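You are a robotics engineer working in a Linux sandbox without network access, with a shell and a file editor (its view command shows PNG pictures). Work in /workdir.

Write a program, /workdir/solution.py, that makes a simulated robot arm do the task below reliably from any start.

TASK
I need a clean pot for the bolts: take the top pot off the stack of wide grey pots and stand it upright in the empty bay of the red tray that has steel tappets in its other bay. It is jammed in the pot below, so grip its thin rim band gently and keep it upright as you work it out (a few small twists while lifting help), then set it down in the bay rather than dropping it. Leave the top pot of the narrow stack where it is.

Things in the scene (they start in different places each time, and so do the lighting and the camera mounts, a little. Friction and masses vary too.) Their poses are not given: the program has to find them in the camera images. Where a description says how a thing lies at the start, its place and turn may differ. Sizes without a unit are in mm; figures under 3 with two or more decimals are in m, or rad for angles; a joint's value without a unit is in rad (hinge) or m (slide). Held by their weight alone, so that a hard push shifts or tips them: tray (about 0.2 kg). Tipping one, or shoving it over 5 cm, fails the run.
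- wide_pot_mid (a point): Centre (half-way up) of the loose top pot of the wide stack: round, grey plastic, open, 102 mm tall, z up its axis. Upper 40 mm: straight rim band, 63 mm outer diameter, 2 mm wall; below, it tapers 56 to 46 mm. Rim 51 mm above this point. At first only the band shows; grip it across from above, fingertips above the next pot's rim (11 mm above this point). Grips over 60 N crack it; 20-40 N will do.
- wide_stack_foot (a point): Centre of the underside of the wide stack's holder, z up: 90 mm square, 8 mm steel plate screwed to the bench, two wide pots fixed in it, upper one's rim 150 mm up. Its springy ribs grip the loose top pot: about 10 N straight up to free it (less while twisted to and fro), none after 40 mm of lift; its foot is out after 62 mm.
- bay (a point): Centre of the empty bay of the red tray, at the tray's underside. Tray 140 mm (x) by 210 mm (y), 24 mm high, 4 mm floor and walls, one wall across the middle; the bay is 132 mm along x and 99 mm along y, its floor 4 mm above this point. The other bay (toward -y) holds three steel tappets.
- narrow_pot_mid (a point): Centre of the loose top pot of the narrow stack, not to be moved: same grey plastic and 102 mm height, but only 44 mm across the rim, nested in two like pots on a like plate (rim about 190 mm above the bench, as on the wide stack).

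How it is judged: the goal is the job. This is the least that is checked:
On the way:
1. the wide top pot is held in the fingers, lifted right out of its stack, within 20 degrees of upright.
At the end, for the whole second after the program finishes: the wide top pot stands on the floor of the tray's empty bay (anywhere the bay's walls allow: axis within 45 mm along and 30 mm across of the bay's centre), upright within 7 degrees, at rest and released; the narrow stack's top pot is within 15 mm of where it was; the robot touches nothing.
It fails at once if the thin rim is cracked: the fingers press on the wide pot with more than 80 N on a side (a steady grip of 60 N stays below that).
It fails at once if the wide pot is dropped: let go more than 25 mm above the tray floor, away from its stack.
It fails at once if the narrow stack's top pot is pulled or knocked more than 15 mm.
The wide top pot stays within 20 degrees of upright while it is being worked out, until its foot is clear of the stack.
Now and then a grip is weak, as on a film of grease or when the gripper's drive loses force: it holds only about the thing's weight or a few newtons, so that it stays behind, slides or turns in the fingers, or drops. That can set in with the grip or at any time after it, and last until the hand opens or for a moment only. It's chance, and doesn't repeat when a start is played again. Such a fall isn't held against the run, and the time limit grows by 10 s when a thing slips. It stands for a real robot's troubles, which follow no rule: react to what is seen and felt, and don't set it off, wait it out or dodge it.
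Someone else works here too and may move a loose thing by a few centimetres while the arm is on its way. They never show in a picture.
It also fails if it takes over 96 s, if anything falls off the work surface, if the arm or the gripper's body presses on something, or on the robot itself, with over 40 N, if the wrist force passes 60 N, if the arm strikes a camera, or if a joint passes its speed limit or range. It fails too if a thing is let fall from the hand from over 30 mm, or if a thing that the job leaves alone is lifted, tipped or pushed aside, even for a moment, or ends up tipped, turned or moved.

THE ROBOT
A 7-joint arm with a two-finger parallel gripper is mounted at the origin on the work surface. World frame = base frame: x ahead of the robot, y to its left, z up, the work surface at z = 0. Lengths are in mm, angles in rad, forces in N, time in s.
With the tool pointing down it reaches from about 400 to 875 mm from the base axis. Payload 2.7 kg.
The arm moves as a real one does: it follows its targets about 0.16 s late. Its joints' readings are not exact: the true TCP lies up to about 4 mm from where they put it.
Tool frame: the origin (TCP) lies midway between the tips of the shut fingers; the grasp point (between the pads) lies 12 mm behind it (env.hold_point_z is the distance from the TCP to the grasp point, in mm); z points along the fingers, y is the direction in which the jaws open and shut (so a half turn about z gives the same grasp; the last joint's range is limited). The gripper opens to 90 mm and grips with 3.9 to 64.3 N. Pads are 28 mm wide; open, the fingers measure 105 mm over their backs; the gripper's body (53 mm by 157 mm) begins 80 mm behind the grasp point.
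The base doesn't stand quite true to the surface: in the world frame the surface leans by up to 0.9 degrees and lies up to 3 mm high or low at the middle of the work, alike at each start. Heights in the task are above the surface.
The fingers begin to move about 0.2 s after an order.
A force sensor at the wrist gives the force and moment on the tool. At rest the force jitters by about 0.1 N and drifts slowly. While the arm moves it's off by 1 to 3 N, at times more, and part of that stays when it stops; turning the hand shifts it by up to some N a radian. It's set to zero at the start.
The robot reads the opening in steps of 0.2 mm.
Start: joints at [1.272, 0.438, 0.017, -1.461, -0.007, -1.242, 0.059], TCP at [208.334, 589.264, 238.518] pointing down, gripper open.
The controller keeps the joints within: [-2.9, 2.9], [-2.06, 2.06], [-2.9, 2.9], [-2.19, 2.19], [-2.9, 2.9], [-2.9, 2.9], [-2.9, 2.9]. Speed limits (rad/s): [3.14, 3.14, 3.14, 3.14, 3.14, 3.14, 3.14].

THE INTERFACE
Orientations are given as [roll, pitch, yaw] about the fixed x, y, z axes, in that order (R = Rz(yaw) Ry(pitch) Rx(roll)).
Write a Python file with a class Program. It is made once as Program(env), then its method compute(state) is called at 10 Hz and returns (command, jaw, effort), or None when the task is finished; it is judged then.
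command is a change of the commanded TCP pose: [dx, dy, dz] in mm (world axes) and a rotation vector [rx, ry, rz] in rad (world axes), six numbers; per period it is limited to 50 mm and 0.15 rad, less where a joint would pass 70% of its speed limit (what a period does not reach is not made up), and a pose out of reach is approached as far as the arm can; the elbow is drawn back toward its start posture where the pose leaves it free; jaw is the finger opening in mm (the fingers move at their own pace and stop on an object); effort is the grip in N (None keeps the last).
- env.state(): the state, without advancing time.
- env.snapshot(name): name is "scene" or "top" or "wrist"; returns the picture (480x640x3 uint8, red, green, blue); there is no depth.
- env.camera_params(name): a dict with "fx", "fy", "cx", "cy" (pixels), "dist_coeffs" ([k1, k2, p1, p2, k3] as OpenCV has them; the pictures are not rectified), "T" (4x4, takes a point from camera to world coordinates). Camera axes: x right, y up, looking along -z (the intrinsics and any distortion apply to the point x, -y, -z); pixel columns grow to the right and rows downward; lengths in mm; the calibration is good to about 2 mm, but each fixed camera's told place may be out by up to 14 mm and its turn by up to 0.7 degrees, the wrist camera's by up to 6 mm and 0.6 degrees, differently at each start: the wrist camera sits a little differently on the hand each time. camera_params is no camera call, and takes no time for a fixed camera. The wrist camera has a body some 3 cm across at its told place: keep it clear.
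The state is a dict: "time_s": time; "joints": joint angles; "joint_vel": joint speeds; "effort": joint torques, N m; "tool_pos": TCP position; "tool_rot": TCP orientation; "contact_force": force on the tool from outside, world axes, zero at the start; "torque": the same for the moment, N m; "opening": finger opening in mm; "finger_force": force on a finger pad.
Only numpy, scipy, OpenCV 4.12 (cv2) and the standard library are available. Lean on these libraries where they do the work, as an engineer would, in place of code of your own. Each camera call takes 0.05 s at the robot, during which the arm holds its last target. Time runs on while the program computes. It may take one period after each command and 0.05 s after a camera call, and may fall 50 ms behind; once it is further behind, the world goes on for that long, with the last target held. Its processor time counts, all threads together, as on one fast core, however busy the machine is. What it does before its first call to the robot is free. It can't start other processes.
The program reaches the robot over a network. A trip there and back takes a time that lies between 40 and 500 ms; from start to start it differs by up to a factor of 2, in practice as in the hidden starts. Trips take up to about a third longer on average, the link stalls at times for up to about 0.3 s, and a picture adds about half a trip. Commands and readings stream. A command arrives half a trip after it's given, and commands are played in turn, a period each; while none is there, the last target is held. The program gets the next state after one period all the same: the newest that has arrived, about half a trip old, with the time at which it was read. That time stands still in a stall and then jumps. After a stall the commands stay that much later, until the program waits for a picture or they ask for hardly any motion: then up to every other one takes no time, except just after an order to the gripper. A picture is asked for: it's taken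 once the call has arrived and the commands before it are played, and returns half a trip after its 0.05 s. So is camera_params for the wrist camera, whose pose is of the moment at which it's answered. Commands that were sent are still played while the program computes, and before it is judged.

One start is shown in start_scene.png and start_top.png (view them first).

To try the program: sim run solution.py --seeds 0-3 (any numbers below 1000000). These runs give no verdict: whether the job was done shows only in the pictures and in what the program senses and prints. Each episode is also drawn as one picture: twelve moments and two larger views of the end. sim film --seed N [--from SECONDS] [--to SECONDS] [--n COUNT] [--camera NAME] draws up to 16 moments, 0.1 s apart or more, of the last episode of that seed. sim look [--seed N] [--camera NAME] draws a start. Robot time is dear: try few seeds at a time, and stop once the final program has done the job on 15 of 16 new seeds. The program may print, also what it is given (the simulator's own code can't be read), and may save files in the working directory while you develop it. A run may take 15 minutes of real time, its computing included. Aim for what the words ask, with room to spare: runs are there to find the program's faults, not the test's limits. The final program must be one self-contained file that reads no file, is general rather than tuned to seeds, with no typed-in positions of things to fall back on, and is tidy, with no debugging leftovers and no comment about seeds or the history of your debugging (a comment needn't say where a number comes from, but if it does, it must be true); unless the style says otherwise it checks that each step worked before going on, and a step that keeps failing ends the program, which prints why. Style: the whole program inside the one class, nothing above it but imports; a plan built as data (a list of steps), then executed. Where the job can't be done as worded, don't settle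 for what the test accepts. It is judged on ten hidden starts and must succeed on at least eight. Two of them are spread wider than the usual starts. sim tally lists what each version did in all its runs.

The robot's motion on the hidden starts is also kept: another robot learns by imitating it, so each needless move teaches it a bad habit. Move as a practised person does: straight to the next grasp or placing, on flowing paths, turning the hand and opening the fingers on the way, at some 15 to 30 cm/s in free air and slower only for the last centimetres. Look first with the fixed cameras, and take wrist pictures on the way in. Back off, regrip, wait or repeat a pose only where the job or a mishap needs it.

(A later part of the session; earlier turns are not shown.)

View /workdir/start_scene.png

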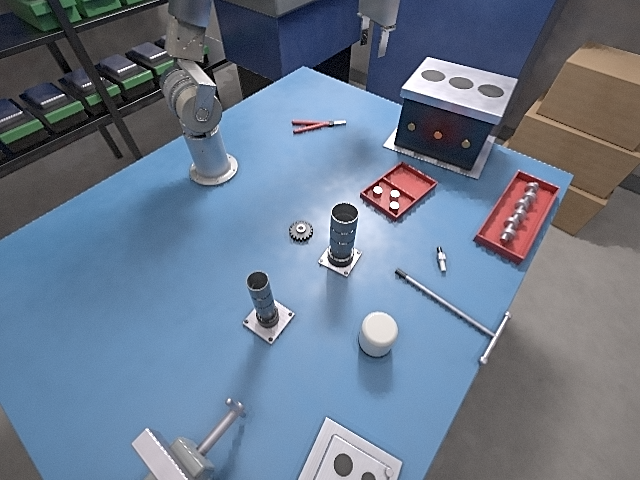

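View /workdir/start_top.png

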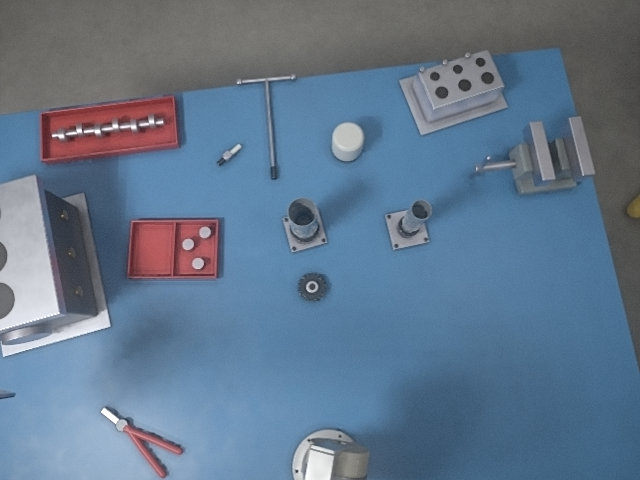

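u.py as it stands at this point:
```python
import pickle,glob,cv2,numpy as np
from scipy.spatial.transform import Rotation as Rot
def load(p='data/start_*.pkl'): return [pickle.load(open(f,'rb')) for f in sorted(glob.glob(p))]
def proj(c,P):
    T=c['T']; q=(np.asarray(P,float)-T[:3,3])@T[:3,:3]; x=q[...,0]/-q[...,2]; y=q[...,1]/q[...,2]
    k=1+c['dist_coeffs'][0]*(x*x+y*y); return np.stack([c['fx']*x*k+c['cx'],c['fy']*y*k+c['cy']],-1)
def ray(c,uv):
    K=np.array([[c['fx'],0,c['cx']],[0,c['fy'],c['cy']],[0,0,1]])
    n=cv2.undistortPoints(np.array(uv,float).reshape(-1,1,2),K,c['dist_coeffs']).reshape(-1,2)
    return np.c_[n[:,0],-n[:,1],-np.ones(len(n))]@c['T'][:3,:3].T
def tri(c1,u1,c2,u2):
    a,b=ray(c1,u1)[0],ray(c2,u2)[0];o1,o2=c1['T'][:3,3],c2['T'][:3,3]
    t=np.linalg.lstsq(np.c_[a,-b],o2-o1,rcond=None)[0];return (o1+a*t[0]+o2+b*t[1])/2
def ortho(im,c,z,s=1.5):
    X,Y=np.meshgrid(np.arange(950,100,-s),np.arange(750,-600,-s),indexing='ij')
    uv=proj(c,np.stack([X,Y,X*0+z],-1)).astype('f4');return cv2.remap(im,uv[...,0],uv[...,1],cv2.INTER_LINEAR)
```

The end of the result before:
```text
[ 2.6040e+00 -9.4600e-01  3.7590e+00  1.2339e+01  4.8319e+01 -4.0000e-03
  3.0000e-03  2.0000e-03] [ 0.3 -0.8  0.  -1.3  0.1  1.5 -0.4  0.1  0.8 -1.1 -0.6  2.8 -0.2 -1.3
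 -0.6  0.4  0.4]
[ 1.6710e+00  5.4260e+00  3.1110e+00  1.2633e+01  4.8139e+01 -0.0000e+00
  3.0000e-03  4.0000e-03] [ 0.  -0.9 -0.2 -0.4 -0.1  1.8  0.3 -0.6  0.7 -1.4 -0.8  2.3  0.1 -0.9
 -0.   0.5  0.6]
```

```bash
cd /workdir; cat > solution.py <<'E'
from collections import deque

import cv2
import numpy as np
from scipy.ndimage import map_coordinates
from scipy.optimize import least_squares, minimize
from scipy.spatial import ConvexHull
from scipy.spatial.transform import Rotation, Slerp


class Program:
    """Takes the top pot off the wide stack and stands it in the tray's empty bay.

    The job is a list of steps. Each step is a generator that yields one command per period and
    checks its own result. A step that fails raises Mishap, which names the plan that mends it.
    Lengths are in mm, angles in rad, forces in N, times in s.
    """

    JOB = ["survey", "approach_stack", "sight_rim", "grip_rim", "work_out",
           "carry", "sight_bay", "set_down", "release", "confirm"]
    PLACE = JOB[JOB.index("carry"):]
    REPAIRS = {
        "survey": JOB,
        "regrip": ["let_go"] + JOB[JOB.index("approach_stack"):],
        "replace": PLACE,
    }
    MAX_REPAIRS = 4

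    # The things.
    POT_HEIGHT, POT_RADIUS, POT_WALL, NARROW_RADIUS = 102.0, 31.5, 2.0, 22.0
    STACK_RIM, HOLDER_RIM, PLATE_HALF, PLATE_TOP = 190.0, 150.0, 45.0, 8.0
    TRAY_HALF, TRAY_HEIGHT, TRAY_FLOOR, BAY_OFFSET = np.array([70.0, 105.0]), 24.0, 4.0, 51.5

    # The hand.
    OPEN, PAD_HALF, PAD_LENGTH = 90.0, 12.5, 48.0
    BODY_HALF, CAMERA_RADIUS = np.array([26.5, 78.5]), 15.0
    GRIP_DEPTH, GRIP_FORCE, SOFT_FORCE = 29.0, 32.0, 8.0

    # The motion.
    PERIOD, FAST, NEAR, TURN_RATE = 0.1, 260.0, 110.0, 1.0
    CRUISE_HEIGHT, INNER_REACH, OUTER_REACH = 280.0, 430.0, 875.0
    SMOOTHING = np.array([1.0, 2.0, 3.0, 2.0, 1.0]) / 9.0

    # Overhead map of the bench: cell size and the cells' world coordinates.
    CELL = 2.0
    MAP = np.stack(np.meshgrid(np.arange(200.0, 920.0, CELL), np.arange(-700.0, 700.0, CELL),
                               indexing="ij"), -1)

    class Mishap(Exception):
        """A step did not work; `repair` is the key of the plan to go on with."""

        def __init__(self, why, repair=None):
            super().__init__(why)
            self.repair = repair

    # ---------------------------------------------------------------- running the plan

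    def __init__(self, env):
        cv2.setNumThreads(1)
        self.env = env
        self.state = env.state()
        self.pos, self.rot = self._measured_pose()
        self.home = self.sent = (self.pos, self.rot)
        self.recent = deque([self.sent] * len(self.SMOOTHING), maxlen=len(self.SMOOTHING))
        self.jaw, self.effort = self.OPEN, self.GRIP_FORCE
        self.wrist = None
        self.holding = False
        self.commands = self._execute()

    def compute(self, state):
        self.state = state
        return next(self.commands, None)

    def _execute(self):
        plan, repairs = deque(self.JOB), 0
        while plan:
            step = plan.popleft()
            try:
                yield from getattr(self, step)() or ()
            except self.Mishap as mishap:
                print(f"{self.state['time_s']:.1f} s, {step}: {mishap}")
                repairs += 1
                if mishap.repair is None or repairs > self.MAX_REPAIRS:
                    print(f"Giving up at {step}: {mishap}")
                    yield from self._flush()
                    return
                plan = deque(self.REPAIRS[mishap.repair])
        print(f"Done after {self.state['time_s']:.1f} s: the pot stands in the bay.")

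    # ---------------------------------------------------------------- the steps

    def survey(self):
        """Find both stacks and the tray with the fixed cameras."""
        top, scene = self._look("top"), self._look("scene")
        self.wide, self.narrow = self._find_stacks(top, scene)
        self.tray = self._find_tray(top) or self._find_tray(scene)
        if self.tray is None:
            raise self.Mishap("no tray with one empty bay in view", "survey")
        self.fixtures = self._fixture_distance(top)
        self.rim = np.r_[self.wide, self.STACK_RIM]
        self.map_shift = np.zeros(2)

    def approach_stack(self):
        """Go to just above the rim, turning the hand on the way to suit the bay."""
        yield from self._travel(self.rim + [0, 0, 45], self._pointing_down(self._placing_yaw()),
                                lambda path: self._cruise(path, 50))

    def sight_rim(self):
        """Measure the rim with the wrist camera."""
        view = yield from self._wrist_view()
        rim = self._fit_rim(view, self.rim, 40, 16)
        if rim is None:
            raise self.Mishap("the wide pot's rim is not where the fixed cameras put it")
        self.rim = rim
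        self.map_shift = rim[:2] - self.wide

    def grip_rim(self):
        """Come down around the rim band and close on it."""
        grasp = self.rim - [0, 0, self.GRIP_DEPTH] - self.sag
        yield from self._move(grasp + [0, 0, self.GRIP_DEPTH + 12], self.NEAR)
        self.jaw = 2 * self.POT_RADIUS + 18
        yield from self._move(grasp, self.NEAR)
        yield from self._flush()
        yield from self._close()

    def work_out(self):
        """Lift with a few small twists until the ribs let go, then on until the foot is out."""
        base, rot = self.pos, self.rot
        for lift, twist, seconds in [(7, 0.12, 0.3), (19, -0.12, 0.4), (32, 0.12, 0.4), (46, 0, 0.3),
                                     (95, 0, 0.4)]:
            yield from self._move(base + [0, 0, lift], rot=Rotation.from_rotvec([0, 0, twist]) * rot,
                                  seconds=seconds)

    def carry(self):
        """Take the pot over the stacks to just above the bay."""
        goal = np.r_[self._bay(), self.POT_HEIGHT - self.GRIP_DEPTH + 70]
        yield from self._travel(goal, self._pointing_down(self._placing_yaw()), self._over_stacks)

    def sight_bay(self):
        """Measure the tray, which may have been moved, and how the pot hangs in the hand."""
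        view = yield from self._wrist_view()
        hand = self._measured_pose()[0]
        rim = self._fit_rim(view, hand + [0, 0, self.GRIP_DEPTH - 10], 10, 24)
        self.hang = rim - [0, 0, self.POT_HEIGHT] - hand
        self.tray, self.floor = self._fit_tray(view)

    def set_down(self):
        """Lower the pot until the floor bears it; the eased grip yields rather than presses."""
        landing = np.r_[self._bay(), self.floor] - self.hang - self.sag
        yield from self._move(landing + [0, 0, 30], self.NEAR)
        self.effort = self.SOFT_FORCE
        yield from self._move(landing + [0, 0, 5], self.NEAR)
        yield from self._flush()
        unloaded = self.state["contact_force"][2]
        while self.state["contact_force"][2] - unloaded < 4:
            if self.pos[2] < landing[2] - 15:
                raise self.Mishap("no floor felt")
            yield from self._move(self.pos - [0, 0, 0.8], seconds=self.PERIOD)

    def release(self):
        """Open the hand and draw it up clear of the pot."""
        self.holding, self.jaw = False, self.OPEN
        yield from self._wait_for(lambda: self.state["opening"] > 2 * self.POT_RADIUS + 4, 2.5)
        yield from self._move(self.pos + [0, 0, 80], 160)

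    def confirm(self):
        """See that the pot stands in the bay."""
        view = yield from self._wrist_view()
        rim = self._fit_rim(view, np.r_[self._bay(), self.floor + self.POT_HEIGHT], 30, 10)
        if rim is None:
            raise self.Mishap("the pot is not standing in the bay")

    def let_go(self):
        """Open the hand before another try."""
        self.holding, self.jaw = False, self.OPEN
        yield from self._flush()

    # ---------------------------------------------------------------- moving

    def _measured_pose(self):
        return np.array(self.state["tool_pos"], float), Rotation.from_euler("xyz", self.state["tool_rot"])

    @staticmethod
    def _pointing_down(yaw):
        return Rotation.from_euler("xyz", [np.pi, 0, yaw])

    def _tick(self):
        """One period. The target is a moving average of the set points, which rounds every corner."""
        self.recent.append((self.pos, self.rot))
        pos = self.SMOOTHING @ np.array([p for p, _ in self.recent])
        rot = Rotation.concatenate([r for _, r in self.recent]).mean(self.SMOOTHING)
        command = np.r_[pos - self.sent[0], (rot * self.sent[1].inv()).as_rotvec()]
        self.sent = (pos, rot)
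        yield command, self.jaw, self.effort
        if self.holding and self.state["opening"] < 40:
            self.holding = False
            raise self.Mishap("the pot slipped out of the fingers", "regrip")

    def _flush(self):
        """Let the target catch up with the set point."""
        for _ in self.SMOOTHING[1:]:
            yield from self._tick()

    def _wait_for(self, condition, seconds):
        for _ in range(round(seconds / self.PERIOD)):
            if condition():
                return True
            yield from self._tick()
        return False

    def _move(self, path, speed=FAST, rot=None, seconds=None):
        """Run the set point to a point, or along several, turning evenly to `rot` on the way."""
        path = np.vstack([self.pos, path])
        rot = self.rot if rot is None else rot
        run = np.r_[0, np.cumsum(np.linalg.norm(np.diff(path, axis=0), axis=1) + 1e-6)]
        seconds = seconds or max(run[-1] / speed, (rot * self.rot.inv()).magnitude() / self.TURN_RATE)
        turn = Slerp([0, 1], Rotation.concatenate([self.rot, rot]))
        for share in np.linspace(0, 1, max(1, round(seconds / self.PERIOD)) + 1)[1:]:
            self.pos = np.array([np.interp(share * run[-1], run, axis) for axis in path.T])
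            self.rot = turn(share)
            yield from self._tick()

    def _travel(self, goal, rot, least_height):
        """One arc to the goal: bowed away from the base if need be, and no lower than `least_height(path)`."""
        share = np.linspace(0, 1, 61)
        path = self.pos + share[:, None] * (goal - self.pos)
        middle = path[30, :2] / np.linalg.norm(path[30, :2])
        inner = min(self.INNER_REACH, np.hypot(*self.pos[:2]), np.hypot(*goal[:2])) - 1
        while np.hypot(*path[:, :2].T).min() < inner:
            path[:, :2] += 5 * np.sin(np.pi * share)[:, None] * middle
        path[1:-1, 2] = np.maximum(path[:, 2], least_height(path))[1:-1]
        profile = np.vstack([np.c_[share, path[:, 2]], [0.5, -1000]])
        crest = np.sort(ConvexHull(profile).vertices)[:-1]
        path[:, 2] = np.interp(share, *profile[crest].T)
        yield from self._move(path, self.FAST, rot)

    def _cruise(self, path, margin):
        """Least heights that clear everything on the bench, but for `margin` at either end."""
        ends = np.linalg.norm(path[:, None, :2] - path[[0, -1], :2], axis=2).min(1)
        return np.where(ends > margin, self.CRUISE_HEIGHT, 0)

    def _over_stacks(self, path):
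        """Least heights at which the pot clears the stacks, even if it has slid to the fingertips."""
        height = np.zeros(len(path))
        for centre, rim in [(self.wide, self.HOLDER_RIM), (self.narrow, self.STACK_RIM + 15)]:
            near = np.linalg.norm(path[:, :2] - centre - self.map_shift, axis=1) < 100
            height[near] = np.maximum(height[near], rim + self.POT_HEIGHT)
        return height

    def _close(self):
        """Close on the pot and check that it is between the fingers."""
        self.jaw, self.effort = 0.0, self.GRIP_FORCE
        openings = deque(maxlen=2)

        def stopped():
            openings.append(self.state["opening"])
            return openings[0] < 2 * self.POT_RADIUS + 4 and np.ptp(openings) < 0.5

        yield from self._wait_for(stopped, 3)
        if abs(self.state["opening"] - 2 * self.POT_RADIUS) > 6:
            raise self.Mishap(f"the fingers closed to {self.state['opening']:.0f} mm", "regrip")
        self.holding = True

    # ---------------------------------------------------------------- choosing the placing pose

    @staticmethod
    def _turned(points, yaw):
        c, s = np.cos(yaw), np.sin(yaw)
        return np.asarray(points, float) @ np.array([[c, s], [-s, c]])

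    @staticmethod
    def _rectangle(half, count=1):
        """Points round a centred rectangle, `count` to a side, starting at its corners."""
        corners = np.array([[1, 1], [-1, 1], [-1, -1], [1, -1]]) * half
        return np.vstack([np.linspace(a, b, count, endpoint=False)
                          for a, b in zip(corners, np.roll(corners, -1, 0))])

    def _bay(self):
        centre, yaw = self.tray
        return centre + self.map_shift + self._turned([0, self.BAY_OFFSET], yaw)

    def _placing_yaw(self):
        """The hand's yaw nearest the present one that leaves it room when it is down at the bay."""
        bay = self._bay() - self.map_shift
        now = self.rot.as_euler("xyz")[2]
        bearings = np.array([np.arctan2(p[1], p[0]) for p in (bay, self.wide)])

        def cost(yaw):
            body = bay + self._turned(self._rectangle(self.BODY_HALF, 8), yaw)
            camera = bay + self._turned([80 + self.CAMERA_RADIUS, 0], yaw)
            cells = (np.vstack([body, camera]) - self.MAP[0, 0]) / self.CELL
            room = min(map_coordinates(self.fixtures, cells.T, order=1, mode="nearest").min() + 15,
                       np.linalg.norm(body - self.narrow, axis=1).min() - self.NARROW_RADIUS,
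                       np.linalg.norm(body - self.wide, axis=1).min() - self.POT_RADIUS + 15)
            return abs(yaw - now) + 0.15 * max(0, 30 - room)

        return min((yaw for yaw in now + np.arange(-32, 33) * 0.1
                    if np.abs(yaw - bearings).max() < 2.4), key=cost)

    # ---------------------------------------------------------------- cameras

    def _look(self, name):
        return dict(self.env.camera_params(name), image=self.env.snapshot(name))

    def _wrist_view(self):
        """Come to rest and take a wrist picture. The first one also calibrates the camera's mount."""
        yield from self._flush()
        for _ in range(2):
            yield from self._tick()
        image = self.env.snapshot("wrist")
        self.state = self.env.state()
        hand = self._hand_frame()
        if self.wrist is None:
            told = self.env.camera_params("wrist")
            self.state = self.env.state()
            self.wrist = dict(told, T=np.linalg.inv(self._hand_frame()) @ told["T"])
            self.wrist["T"] = self._fit_mount(dict(self.wrist, image=image))
        self.sag = self._measured_pose()[0] - self.pos
        return dict(self.wrist, T=hand @ self.wrist["T"], image=image)

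    def _hand_frame(self):
        pos, rot = self._measured_pose()
        return np.vstack([np.c_[rot.as_matrix(), pos], [0, 0, 0, 1]])

    @staticmethod
    def _project(view, points):
        """Pixels of points of any array shape; the lenses distort radially only."""
        local = (points - view["T"][:3, 3]) @ view["T"][:3, :3]
        plane = local[..., :2] / local[..., 2:] * [-1, 1]
        r2 = (plane ** 2).sum(-1, keepdims=True)
        k1, k2, _, _, k3 = view["dist_coeffs"]
        return (plane * (1 + r2 * (k1 + r2 * (k2 + r2 * k3))) * [view["fx"], view["fy"]]
                + [view["cx"], view["cy"]])

    @staticmethod
    def _at_height(xy, z):
        return np.concatenate([xy, np.full(xy.shape[:-1] + (1,), z)], -1)

    def _overhead(self, view, z, grid=MAP):
        """The picture as seen on the level plane at height z."""
        pixels = self._project(view, self._at_height(grid, z)).astype(np.float32)
        return cv2.remap(view["image"], pixels, None, cv2.INTER_LINEAR, borderMode=cv2.BORDER_REPLICATE)

    @staticmethod
    def _redness(image):
        red, green, blue = np.moveaxis(image.astype(np.float32), -1, 0)
        return (red - np.maximum(green, blue)) / (red + 20)

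    @staticmethod
    def _is_bench(image):
        red, _, blue = np.moveaxis(image.astype(np.float32), -1, 0)
        return blue - red > 0.15 * blue

    # ---------------------------------------------------------------- edges

    @staticmethod
    def _edges(image, blur):
        """Edge field: the direction as a doubled angle, the length rising from 0 to 1 with contrast."""
        smooth = cv2.GaussianBlur(np.log(image.astype(np.float32) + 20), (0, 0), blur)
        gx, gy = cv2.Sobel(smooth, -1, 1, 0, scale=1 / 8), cv2.Sobel(smooth, -1, 0, 1, scale=1 / 8)
        xx, yy, xy = (gx * gx).sum(2), (gy * gy).sum(2), (gx * gy).sum(2)
        size = np.sqrt(xx + yy) + 1e-6
        return np.dstack([xx - yy, 2 * xy]) / (size * (size + 0.04 / blur))[..., None]

    @staticmethod
    def _along(edges, lines):
        """How well edges follow polylines of pixels, shaped (..., line, point, 2): from -1 to 1."""
        middle, step = (lines[..., 1:, :] + lines[..., :-1, :]) / 2, np.diff(lines, axis=-2)
        doubled = 2 * np.arctan2(step[..., 0], -step[..., 1])
        seen = cv2.remap(edges, middle.reshape(-1, middle.shape[-2], 2).astype(np.float32), None,
                         cv2.INTER_LINEAR).reshape(middle.shape)
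        return (seen[..., 0] * np.cos(doubled) + seen[..., 1] * np.sin(doubled)).mean((-2, -1))

    @staticmethod
    def _climb(score, start, step):
        """The nearest maximum of a score, and its value."""
        simplex = np.vstack([start, start + step * np.eye(len(start))])
        best = minimize(lambda x: -score(x), start, method="Nelder-Mead",
                        options=dict(initial_simplex=simplex, xatol=0.05, fatol=1e-3, maxfev=250))
        return best.x, -best.fun

    @staticmethod
    def _lattice(*axes):
        return np.stack(np.meshgrid(*axes, indexing="ij"), -1).reshape(-1, len(axes))

    @staticmethod
    def _ring_score(edges, radius):
        """For every cell, how well edges follow a circle of that radius (in cells) about it."""
        reach = int(radius) + 4
        rows, cols = np.mgrid[-reach:reach + 1, -reach:reach + 1]
        weight = np.exp(-0.5 * (np.hypot(rows, cols) - radius) ** 2)
        weight /= weight.sum()
        doubled = 2 * np.arctan2(rows, cols)
        return (cv2.filter2D(edges[..., 0], -1, weight * np.cos(doubled))
                + cv2.filter2D(edges[..., 1], -1, weight * np.sin(doubled)))

    # ---------------------------------------------------------------- finding things from afar

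    def _find_stacks(self, top, scene):
        """A stack is a ring at rim height in both pictures, above a square plate."""
        rims = [self._edges(self._overhead(view, self.STACK_RIM), 0.7) for view in (top, scene)]
        plate_edges = self._edges(top["image"], 0.8)
        square = self._rectangle(self.PLATE_HALF, 8)
        plates = np.array([self._turned(np.vstack([square, square[0]]), yaw) + shift
                           for yaw in np.arange(0, np.pi / 2, 0.1)
                           for shift in self._lattice([-3, 0, 3], [-3, 0, 3])])[:, None]
        free = np.linalg.norm(self.MAP, axis=2) < self.OUTER_REACH
        found = []
        for name, radius in [("wide", self.POT_RADIUS), ("narrow", self.NARROW_RADIUS)]:
            above, aside = (self._ring_score(e, (radius - 1) / self.CELL).clip(0) for e in rims)
            score = above * cv2.dilate(aside, np.ones((45, 45))) * free
            candidates = []
            for _ in range(6):
                cell = np.unravel_index(score.argmax(), score.shape)
                outline = self._project(top, self._at_height(self.MAP[cell] + plates, self.PLATE_TOP))
                candidates.append((score[cell] * self._along(plate_edges, outline).max(), self.MAP[cell]))
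                cv2.circle(score, (int(cell[1]), int(cell[0])), 10, 0, -1)
            quality, centre = max(candidates, key=lambda candidate: candidate[0])
            if quality < 0.04:
                raise self.Mishap(f"the {name} stack is not in view", "survey")
            found.append(centre)
            free &= np.linalg.norm(self.MAP - centre, axis=2) > 2 * self.PLATE_HALF - 10
        return found

    def _find_tray(self, view):
        """The red rectangle of the tray's size: its centre, and its yaw with the empty bay toward +y."""
        red = (self._redness(self._overhead(view, self.TRAY_HEIGHT)) > 0.15).astype(np.uint8)
        joined = cv2.morphologyEx(red, cv2.MORPH_CLOSE, np.ones((3, 3)))
        for contour in cv2.findContours(joined, cv2.RETR_EXTERNAL, cv2.CHAIN_APPROX_SIMPLE)[0]:
            corners = cv2.boxPoints(cv2.minAreaRect(contour))[:, ::-1] * self.CELL + self.MAP[0, 0]
            short, long = sorted(np.diff(corners[:3], axis=0), key=np.linalg.norm)
            if np.abs(np.linalg.norm([short, long], axis=1) / self.TRAY_HALF / 2 - 1).max() > 0.18:
                continue
            centre, yaw = corners.mean(0), np.arctan2(-long[0], long[1])
            floor = self._lattice(np.arange(-56, 57, 4), np.arange(-36, 37, 4)) + [0, self.BAY_OFFSET]

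            def bare(angle):
                cells = (centre + self._turned(floor, angle) - self.MAP[0, 0]) / self.CELL
                return map_coordinates(red, cells.T, order=0).mean()

            return centre, max(yaw, yaw + np.pi, key=bare)
        return None

    def _fixture_distance(self, top):
        """Map of the distance to the nearest bulky thing; negative inside one."""
        image = self._overhead(top, 0)
        covered = (~self._is_bench(image) & (self._redness(image) < 0.15)).astype(np.uint8)
        _, labels, stats, _ = cv2.connectedComponentsWithStats(covered)
        bulky = (covered > 0) & (stats[:, cv2.CC_STAT_AREA] * self.CELL ** 2 > 150 ** 2)[labels]
        outside, inside = (cv2.distanceTransform(m.astype(np.uint8), cv2.DIST_L2, 5) for m in (~bulky, bulky))
        return (outside - inside) * self.CELL

    # ---------------------------------------------------------------- measuring with the wrist camera

    def _fit_mount(self, view):
        """Correct the wrist camera's pose on the hand so that the open pads lie where it sees them."""
        corners = [([self.PAD_HALF, 0], [-self.PAD_HALF, 0]),
                   ([-self.PAD_HALF, 0], [-self.PAD_HALF, -0.85 * self.PAD_LENGTH])]
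        pads = np.array([np.insert(np.linspace(a, b, 13), 1, side * self.state["opening"] / 2, axis=1)
                         for side in (-1, 1) for a, b in corners])
        shifts = self._lattice(*[np.arange(-9, 9.1, 1.0)] * 2, np.arange(-8, 8.1, 2.0))
        coarse = self._along(self._edges(view["image"], 1.5), self._project(view, pads - shifts[:, None, None]))
        edges = self._edges(view["image"], 1.0)

        def mount(x):
            pose = view["T"].copy()
            pose[:3, :3] = Rotation.from_rotvec(x[3:] / 200).as_matrix() @ pose[:3, :3]
            pose[:3, 3] += x[:3]
            return pose

        def score(x):
            return self._along(edges, self._project(dict(view, T=mount(x)), pads)) - 0.003 * x[3:] @ x[3:]

        best, quality = self._climb(score, np.r_[shifts[coarse.argmax()], 0, 0, 0], 0.7)
        return mount(best) if quality > 0.3 else view["T"]

    def _fit_rim(self, view, guess, sideways, upward):
        """Centre of the wide pot's level rim within the given distances of a guess, or None."""
        angles = np.linspace(0, 2 * np.pi, 49)
        circle = np.c_[np.cos(angles), np.sin(angles), 0 * angles]
        rings = np.array([circle * self.POT_RADIUS, circle * (self.POT_RADIUS - self.POT_WALL)])
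        eye = view["T"][:3, 3]
        sight = (guess - eye) / (guess - eye)[2]
        offsets = np.arange(-sideways - 40.0, sideways + 41.0)
        grid = guess[:2] + self._lattice(offsets, offsets).reshape(len(offsets), -1, 2)
        level = self._edges(self._overhead(view, guess[2], grid), 0.8)
        edges = self._edges(view["image"], 1.0)
        starts = []
        for rise in np.arange(-upward, upward + 1, 4.0):
            scale = (eye[2] - guess[2]) / (eye[2] - guess[2] - rise)
            score = self._ring_score(level, (self.POT_RADIUS - 1) * scale)[40:-40, 40:-40]
            cell = np.unravel_index(score.argmax(), score.shape)
            starts.append((score[cell], eye + (np.r_[grid[40:-40, 40:-40][cell], guess[2]] - eye) / scale))
        axes = np.array([[1, 0, 0], [0, 1, 0], 4 * sight])
        fits = []
        for _, start in sorted(starts, key=lambda s: -s[0])[:4]:
            x, quality = self._climb(lambda x: self._along(edges, self._project(view, rings + start + x @ axes)),
                                     np.zeros(3), 0.5)
            fits.append((quality, start + x @ axes))
        quality, centre = max(fits, key=lambda fit: fit[0])
        return centre if quality > 0.3 else None

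    def _fit_tray(self, view):
        """Fit the tray's outline where red meets bench: its centre and yaw on the map, and its floor's height."""
        image = cv2.GaussianBlur(view["image"], (0, 0), 0.8)
        red = (image[..., 0].astype(int) - image[..., 2] > 0) & (self._redness(image) > 0.03)
        red = cv2.morphologyEx(red.astype(np.uint8), cv2.MORPH_OPEN, np.ones((3, 3)))
        strong = cv2.dilate((self._redness(image) > 0.25).astype(np.uint8), np.ones((7, 7)))
        beside_bench = cv2.dilate(self._is_bench(image).astype(np.uint8), np.ones((7, 7)))
        border = (red - cv2.erode(red, np.ones((3, 3)))) & strong & beside_bench
        pixels = np.argwhere(border)[::3, ::-1].astype(float)
        corners = self._rectangle(self.TRAY_HALF)

        def misfit(x):
            outline = x[:2] + self._turned(corners, x[2] / 100)
            box = np.vstack([self._at_height(outline, x[3] + z) for z in (0, self.TRAY_HEIGHT)])
            sides = ConvexHull(self._project(view, box)).equations
            return (pixels @ sides[:, :2].T + sides[:, 2]).max(1) + 0.5

        centre, yaw = self.tray
        surface = self.rim[2] - self.STACK_RIM
        x = np.r_[centre + self.map_shift, 100 * yaw, surface]
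        for scale in (15, 3, 0.7):
            x = least_squares(lambda x: np.r_[misfit(x), (x[3] - surface) * 0.3], x, loss="cauchy",
                              f_scale=scale, max_nfev=20).x
        return (x[:2] - self.map_shift, x[2] / 100), x[3] + self.TRAY_FLOOR
E
cat > tail.py <<'E'

import pickle as _pk, time as _t, inspect as _i
_P=Program
class _Env:
    def __init__(s,e): s.e=e; s.pics=[]; s.hold_point_z=e.hold_point_z
    def state(s): return s.e.state()
    def camera_params(s,n): return s.e.camera_params(n)
    def snapshot(s,n): return s.e.snapshot(n)
class Program(_P):
    def __init__(s,env):
        s.log=[];s.views=[];s.stepname='';s.txt=[];np.set_printoptions(precision=2,suppress=True)
        s.tag='%.4f'%(env.camera_params('top')['T'][0,3])
        super().__init__(env)
    def _look(s,n):
        v=super()._look(n); s.views.append((s.stepname,n,v,s.state)); return v
    def _wrist_view(s,*a):
        v=yield from super()._wrist_view(*a); s.views.append((s.stepname,'wrist',v,s.state)); return v
    def _fit_mount(s,v):
        r=super()._fit_mount(v); s.views.append((s.stepname,'mount',v,s.state)); print('mount',(r-v['T'])[:3,3],Rotation.from_matrix(r[:3,:3]@v['T'][:3,:3].T).as_rotvec()*57.3); return r
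    def _fit_rim(s,v,*a,**k):
        r=super()._fit_rim(v,*a,**k); print('%.1f'%s.state['time_s'],s.stepname,'rim',r,'guess',a[0],'hand',s.state['tool_pos']); return r
    def _fit_tray(s,v,*a):
        r=super()._fit_tray(v,*a); print('tray',s.tray,'->',r); return r
    def compute(s,st):
        try: r=super().compute(st)
        except Exception:
            import traceback; traceback.print_exc(); print(traceback.format_exc()); r=None
        s.log.append((s.stepname,st,s.sent[0].copy(),s.sent[1].as_euler('xyz'),s.jaw,s.effort))
        if r is None:
            f='/workdir/data/run_%d.pkl'%(_t.time_ns()//1000000%10**8); print(f)
            _pk.dump(dict(log=s.log,views=s.views,attrs={k:v for k,v in s.__dict__.items() if isinstance(v,(np.ndarray,float)) or k in('tray','wrist')}),open(f,'wb'))
        return r
def _w(n):
    def f(s):
        s.stepname=n; return getattr(_P,n)(s)
    setattr(Program,n,f)
for _n in set(sum(_P.REPAIRS.values(),_P.JOB)): _w(_n)
E
cat > off.py <<'E'
from u import *
import time,solution
np.set_printoptions(precision=2,suppress=True)
class Env:
    def __init__(s,d): s.d=d
    def state(s): return s.d['state']
    def camera_params(s,n): return s.d[n][1]
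    def snapshot(s,n): return s.d[n][0]
def mk(): return solution.Program(Env(pickle.load(open(sorted(glob.glob('data/start_*'))[0],'rb'))))
if __name__=='__main__':
  ims=[]
  for d in load():
    p=solution.Program(Env(d));t=time.time();p.survey();print(p.wide,p.narrow,p.tray,p._bay(),p._placing_yaw(),time.time()-t)
    ims.append(np.clip(p.fixtures*2+100,0,255)[::-1,::-1].astype('u1'))
  cv2.imwrite('pics/z.png',np.vstack([np.hstack(ims[i:i+3]) for i in range(0,12,3)]))
  for d in load('data/hover*'):
   for q in d[1][2:]:
    p.state=q[5];H=p._hand_frame();v=dict(q[2],image=q[1]);v['T']=np.linalg.inv(H)@v['T'];t=time.time();M=p._fit_mount(v);t1=time.time()
    p.state=q[4];r=p._fit_rim(dict(v,T=p._hand_frame()@M),np.r_[q[5]['tool_pos'][:2],190],40,16)
    print((M-v['T'])[:3,3],Rot.from_matrix(M[:3,:3]@v['T'][:3,:3].T).as_rotvec()*57.3,r,'%.2f %.2f'%(t1-t,time.time()-t1))
E
python3 off.py
```

View /workdir/pics/z.png

```text
[632. 334.] [ 446. -252.] (array([553.85, -88.15]), np.float64(-0.20632385444791296)) [564.4  -37.75] 1.2309458278767162 0.248199462890625
[ 572. -228.] [576.  54.] (array([399.58, 169.45]), np.float64(0.22347660114063303)) [388.17 219.67] 1.2309333036794747 0.22406601905822754
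[462. 320.] [576.   0.] (array([ 437.35, -334.44]), np.float64(-0.2504432061400807)) [ 450.12 -284.55] 1.2309450308428875 0.22505927085876465
[ 552. -410.] [584. -52.] (array([491.83, 321.7 ]), np.float64(0.03702019010013168)) [489.92 373.16] 1.230939747641572 0.2238469123840332
[586. 126.] [438. 234.] (array([ 466.3 , -227.98]), np.float64(-0.11710879137295893)) [ 472.31 -176.83] 1.2309466025822995 0.2242441177368164
[ 524. -350.] [478. 290.] (array([483.35,  13.81]), np.float64(0.1498124345584187)) [475.66  64.73] 1.2309365058770116 0.22936677932739258
[526.  68.] [556. 324.] (array([ 460.89, -341.05]), np.float64(-0.05258301229114536)) [ 463.6  -289.62] 1.2309522744042183 0.22853827476501465
[ 374. -258.] [544. 298.] (array([512.91, -72.33]), np.float64(0.13552776588614648)) [505.95 -21.3 ] 1.230943348567924 0.22883367538452148
[416. 238.] [602.  42.] (array([ 501.05, -171.31]), np.float64(-0.12970252464358167)) [ 507.71 -120.24] 1.2309466213234646 0.23726129531860352
[590. 232.] [624.   0.] (array([ 464.07, -259.66]), np.float64(0.13381085669987)) [ 457.2  -208.62] 1.2309483494757307 0.23841595649719238
[576. 306.] [626. -24.] (array([ 533.36, -204.6 ]), np.float64(-0.1816487535737963)) [ 542.66 -153.94] 1.2309419294167347 0.231126070022583
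[ 494. -308.] [408. 350.] (array([ 458.55, -112.9 ]), np.float64(-0.2310905670835677)) [470.35 -62.76] 1.2309545611749177 0.22759222984313965
[ 2.85 -0.4   3.67] [-0.04  0.04  0.09] [457.4  308.79 173.41] 0.06 0.06
[ 2.76 -0.02  4.11] [0.06 0.01 0.11] [451.51 316.2  179.36] 0.06 0.06
[ 2.94 -0.33  3.83] [-0.03 -0.02  0.12] [450.88 316.32 181.94] 0.06 0.06
[4.59 0.19 1.33] [ 0.08  0.11 -0.12] [625.87 327.84 171.96] 0.06 0.06
[4.55 0.15 1.39] [ 0.08  0.11 -0.15] [620.05 329.35 177.87] 0.06 0.06
[4.63 0.15 1.36] [ 0.14  0.03 -0.26] [619.59 329.04 181.28] 0.06 0.06
[2.41 5.08 2.97] [ 0.   -0.01 -0.05] [ 590.11 -252.19  177.06] 0.06 0.06
[2.33 5.08 3.05] [-0.   -0.   -0.05] [ 583.15 -248.37  182.9 ] 0.06 0.06
[2.25 5.18 2.9 ] [-0.02  0.02  0.04] [ 583.39 -250.16  183.7 ] 0.06 0.06
```

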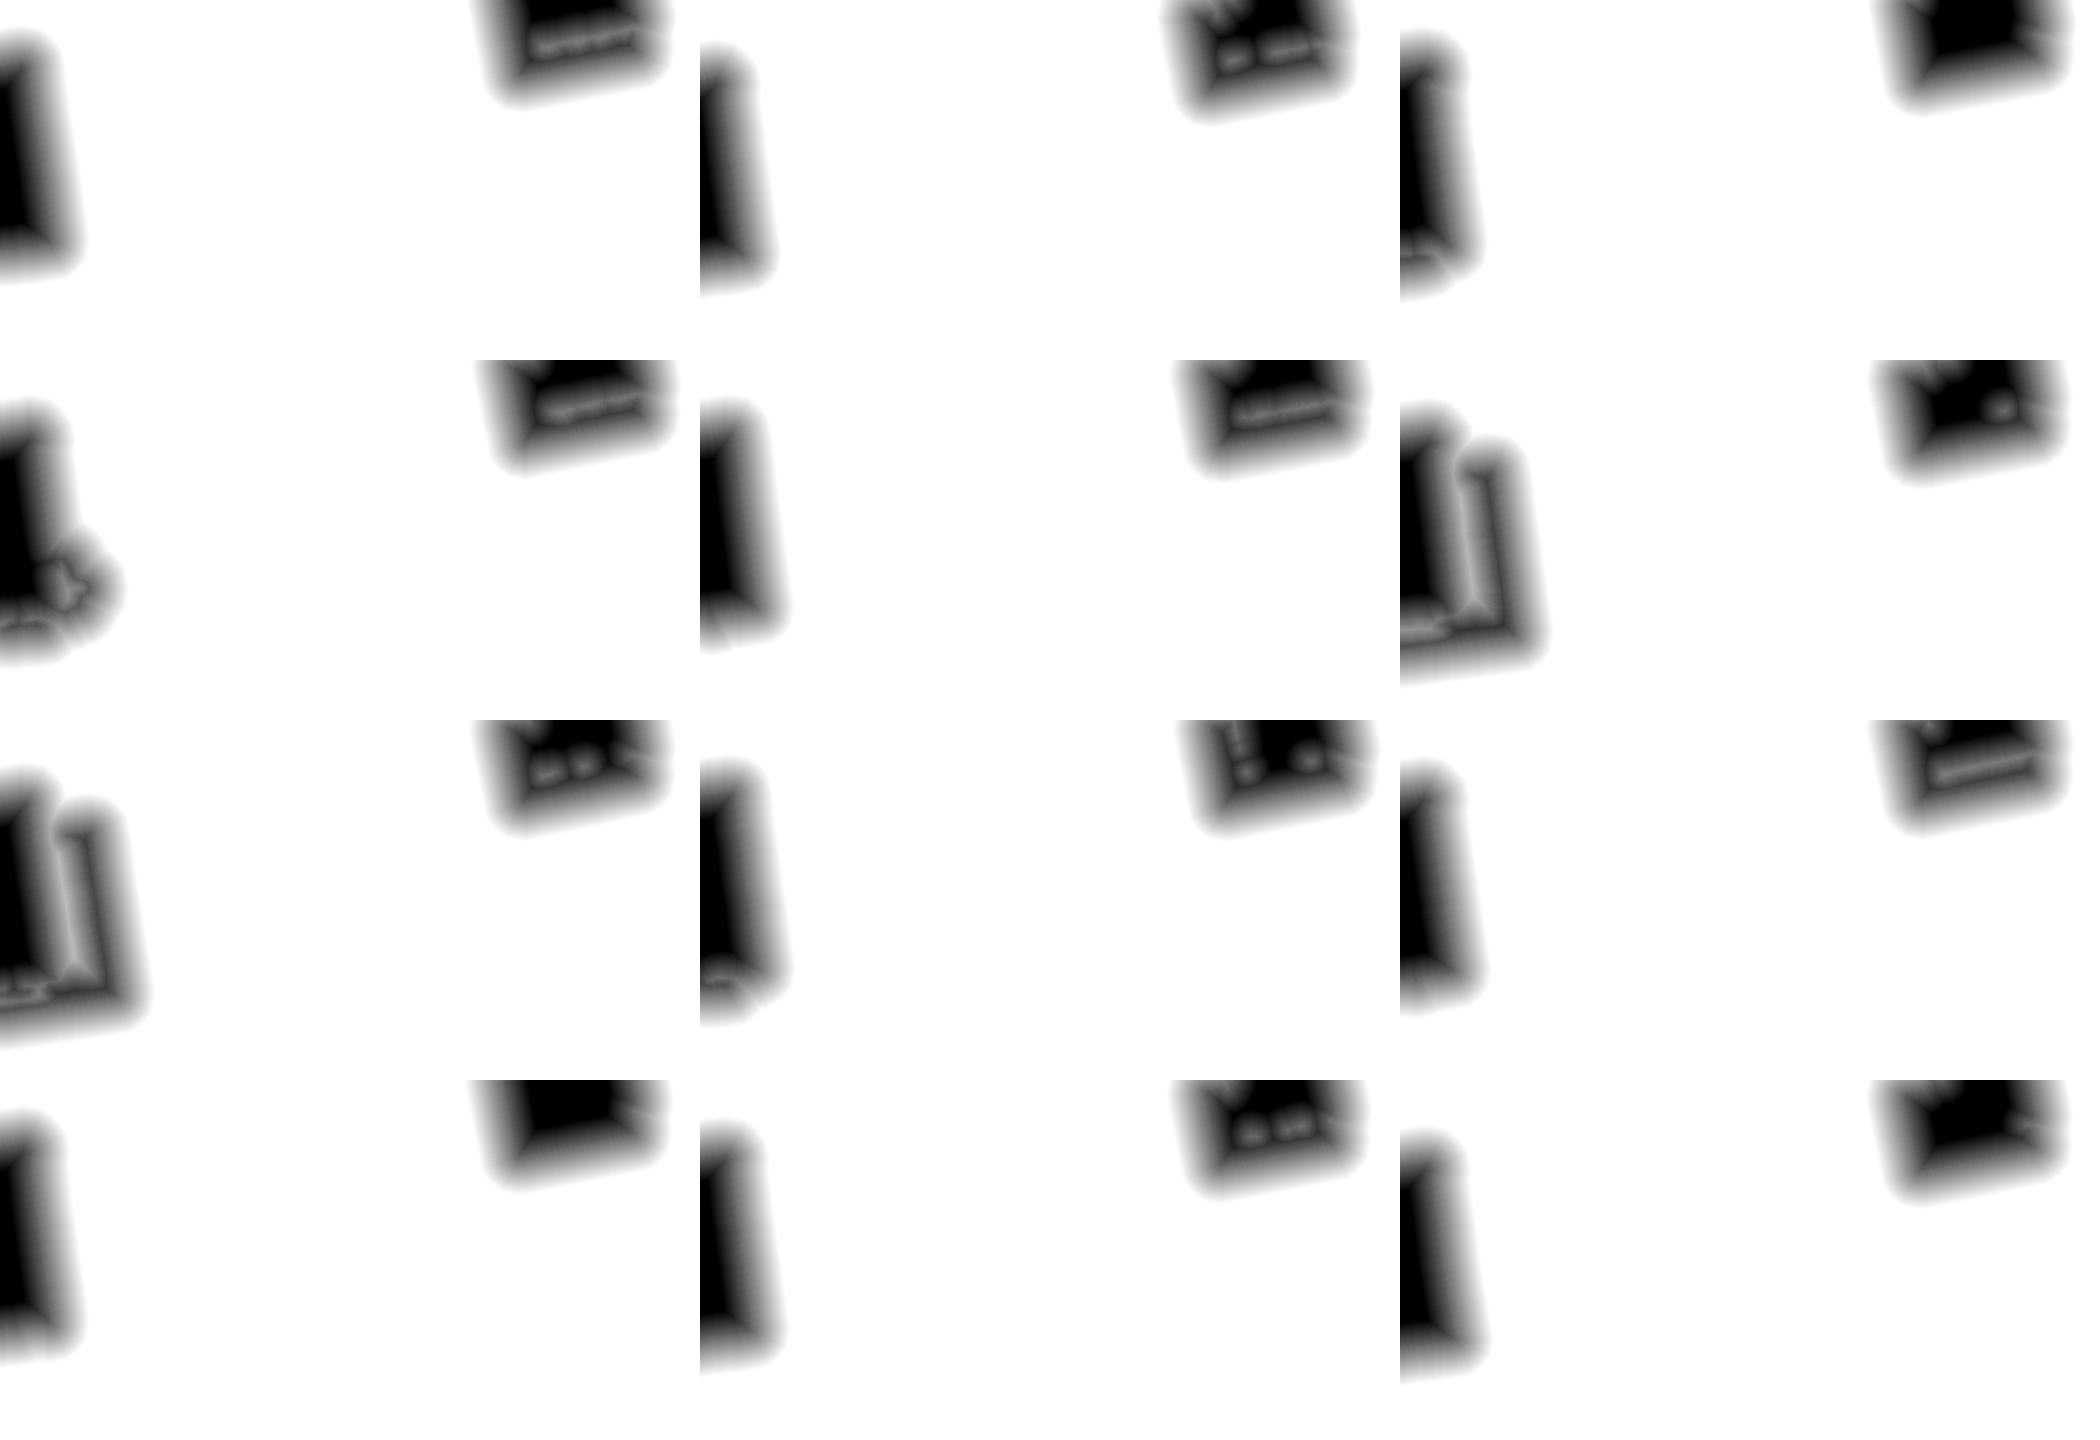

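```bash
cd /workdir; python3 - <<'E'
s=open('solution.py').read()
s=s.replace('''        _, labels, stats, _ = cv2.connectedComponentsWithStats(covered)
        bulky = (covered > 0) & (stats[:, cv2.CC_STAT_AREA] * self.CELL ** 2 > 150 ** 2)[labels]
''','''        covered = cv2.morphologyEx(covered, cv2.MORPH_OPEN, np.ones((7, 7)))
        _, labels, stats, _ = cv2.connectedComponentsWithStats(covered)
        extent = stats[:, [cv2.CC_STAT_WIDTH, cv2.CC_STAT_HEIGHT]].max(1) * self.CELL
        bulky = (covered > 0) & (extent > 220)[labels]
''')
open('solution.py','w').write(s)
E
python3 off.py | head -12
cat > lg.py <<'E'
from u import *
import sys
np.set_printoptions(precision=1,suppress=True,linewidth=200)
d=pickle.load(open(sys.argv[1],'rb'))
for n,st,p,r,j,e in d['log']:
    if len(sys.argv)>2 and n not in sys.argv[2:]: continue
    print('%.2f'%st['time_s'],n,p,'%.2f'%r[2],st['tool_pos'],'%.2f'%st['tool_rot'][2],'F',st['contact_force'],'T',(st['torque']*1).round(1),'%.1f %.1f'%(st['opening'],st['finger_force']),j,e)
E
cat > vw.py <<'E'
from u import *
import sys
rows=[]
for f in sys.argv[1:]:
    d=pickle.load(open(f,'rb'));rows.append([v[2]['image'] for v in d['views'] if v[1]=='wrist'])
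n=max(map(len,rows));rows=[np.hstack(r+[r[0]*0]*(n-len(r))) for r in rows]
cv2.imwrite('pics/w.png',np.vstack(rows)[:,:,::-1])
E
cat solution.py tail.py > dev.py; sim run dev.py --seeds 0-2
```

```text
[632. 334.] [ 446. -252.] (array([553.85, -88.15]), np.float64(-0.20632385444791296)) [564.4  -37.75] 1.2309458278767162 0.2200016975402832
[ 572. -228.] [576.  54.] (array([399.58, 169.45]), np.float64(0.22347660114063303)) [388.17 219.67] 1.2309333036794747 0.20206165313720703
[462. 320.] [576.   0.] (array([ 437.35, -334.44]), np.float64(-0.2504432061400807)) [ 450.12 -284.55] 1.2309450308428875 0.20657634735107422
[ 552. -410.] [584. -52.] (array([491.83, 321.7 ]), np.float64(0.03702019010013168)) [489.92 373.16] 1.230939747641572 0.2070305347442627
[586. 126.] [438. 234.] (array([ 466.3 , -227.98]), np.float64(-0.11710879137295893)) [ 472.31 -176.83] 1.2309466025822995 0.2098391056060791
[ 524. -350.] [478. 290.] (array([483.35,  13.81]), np.float64(0.1498124345584187)) [475.66  64.73] 1.2309365058770116 0.2086775302886963
[526.  68.] [556. 324.] (array([ 460.89, -341.05]), np.float64(-0.05258301229114536)) [ 463.6  -289.62] 1.2309522744042183 0.20886731147766113
[ 374. -258.] [544. 298.] (array([512.91, -72.33]), np.float64(0.13552776588614648)) [505.95 -21.3 ] 1.230943348567924 0.21452927589416504
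[416. 238.] [602.  42.] (array([ 501.05, -171.31]), np.float64(-0.12970252464358167)) [ 507.71 -120.24] 1.2309466213234646 0.2211899757385254
[590. 232.] [624.   0.] (array([ 464.07, -259.66]), np.float64(0.13381085669987)) [ 457.2  -208.62] 1.2309483494757307 0.22140908241271973
[576. 306.] [626. -24.] (array([ 533.36, -204.6 ]), np.float64(-0.1816487535737963)) [ 542.66 -153.94] 1.2309419294167347 0.22450613975524902
[ 494. -308.] [408. 350.] (array([ 458.55, -112.9 ]), np.float64(-0.2310905670835677)) [470.35 -62.76] 1.2309545611749177 0.21578693389892578
seed 0: ran (20.73 s, 0.43 s of it while the program computed)
  peaks (forces smoothed over 0.04 s; joint_speed as a share of its limit): {'wrist_N': 25.4, 'joint_speed': 0.2}
  printed:
    mount [ 2.9  -0.45  3.83] [-0.02  0.03  0.03]
    5.0 sight_rim rim [449.92 317.88 180.31] guess [462. 320. 190.] hand [461.98 320.62 235.85]
    13.1 sight_bay rim [ 438.09 -286.62  174.37] guess [ 438.31 -285.47  163.23] hand [ 438.31 -285.47  144.23]
    tray (array([ 437.35, -334.44]), np.float64(-0.2504432061400807)) -> ((array([ 443.77, -336.41]), np.float64(-0.23441085570360692)), np.float64(2.2962550611215145))
    19.1 confirm rim [ 444.27 -288.93  101.42] guess [ 443.66 -288.44  104.3 ] hand [ 443.83 -287.68  141.67]
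    Done after 19.1 s: the pot stands in the bay.
    /workdir/data/run_17603800.pkl
seed 1: ran (20.49 s, 0.46 s of it while the program computed)
  peaks (forces smoothed over 0.04 s; joint_speed as a share of its limit): {'wrist_N': 20.14, 'joint_speed': 0.21}
  printed:
    mount [2.36 5.16 3.06] [ 0.02 -0.01 -0.04]
    6.5 sight_rim rim [ 584.66 -249.01  185.17] guess [ 572. -228.  190.] hand [ 572.16 -227.46  235.71]
    13.8 sight_bay rim [401.58 199.93 174.87] guess [401.25 199.07 163.41] hand [401.25 199.07 144.41]
    tray (array([399.58, 169.45]), np.float64(0.22347660114063303)) -> ((array([398.92, 168.68]), np.float64(0.2246994233051487)), np.float64(-1.3256078806033882))
    18.9 confirm rim [398.59 195.65  99.4 ] guess [400.11 197.88 100.67] hand [399.31 197.   142.26]
    Done after 18.9 s: the pot stands in the bay.
    /workdir/data/run_17602809.pkl
seed 2: ran (19.39 s, 0.52 s of it while the program computed)
  peaks (forces smoothed over 0.04 s; joint_speed as a share of its limit): {'wrist_N': 25.69, 'joint_speed': 0.15}
  printed:
    mount [4.38 0.24 1.53] [ 0.09  0.13 -0.13]
    5.3 sight_rim rim [620.25 329.63 181.12] guess [632. 334. 190.] hand [632.4  334.53 236.49]
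    12.5 sight_bay rim [552.85 -42.97 172.13] guess [552.46 -43.6  163.52] hand [552.46 -43.6  144.52]
    tray (array([553.85, -88.15]), np.float64(-0.20632385444791296)) -> ((array([553.32, -89.19]), np.float64(-0.20762874570539253)), np.float64(-1.0438489698077271))
    17.7 confirm rim [553.05 -40.77  99.71] guess [552.19 -43.16 100.96] hand [551.84 -42.33 144.46]
    Done after 17.7 s: the pot stands in the bay.
    /workdir/data/run_17609662.pkl
seed 0 drawn, picture: /workdir/pics/film_18_0.png
seed 1 drawn, picture: /workdir/pics/film_18_1.png
seed 2 drawn, picture: /workdir/pics/film_18_2.png
3 run
```

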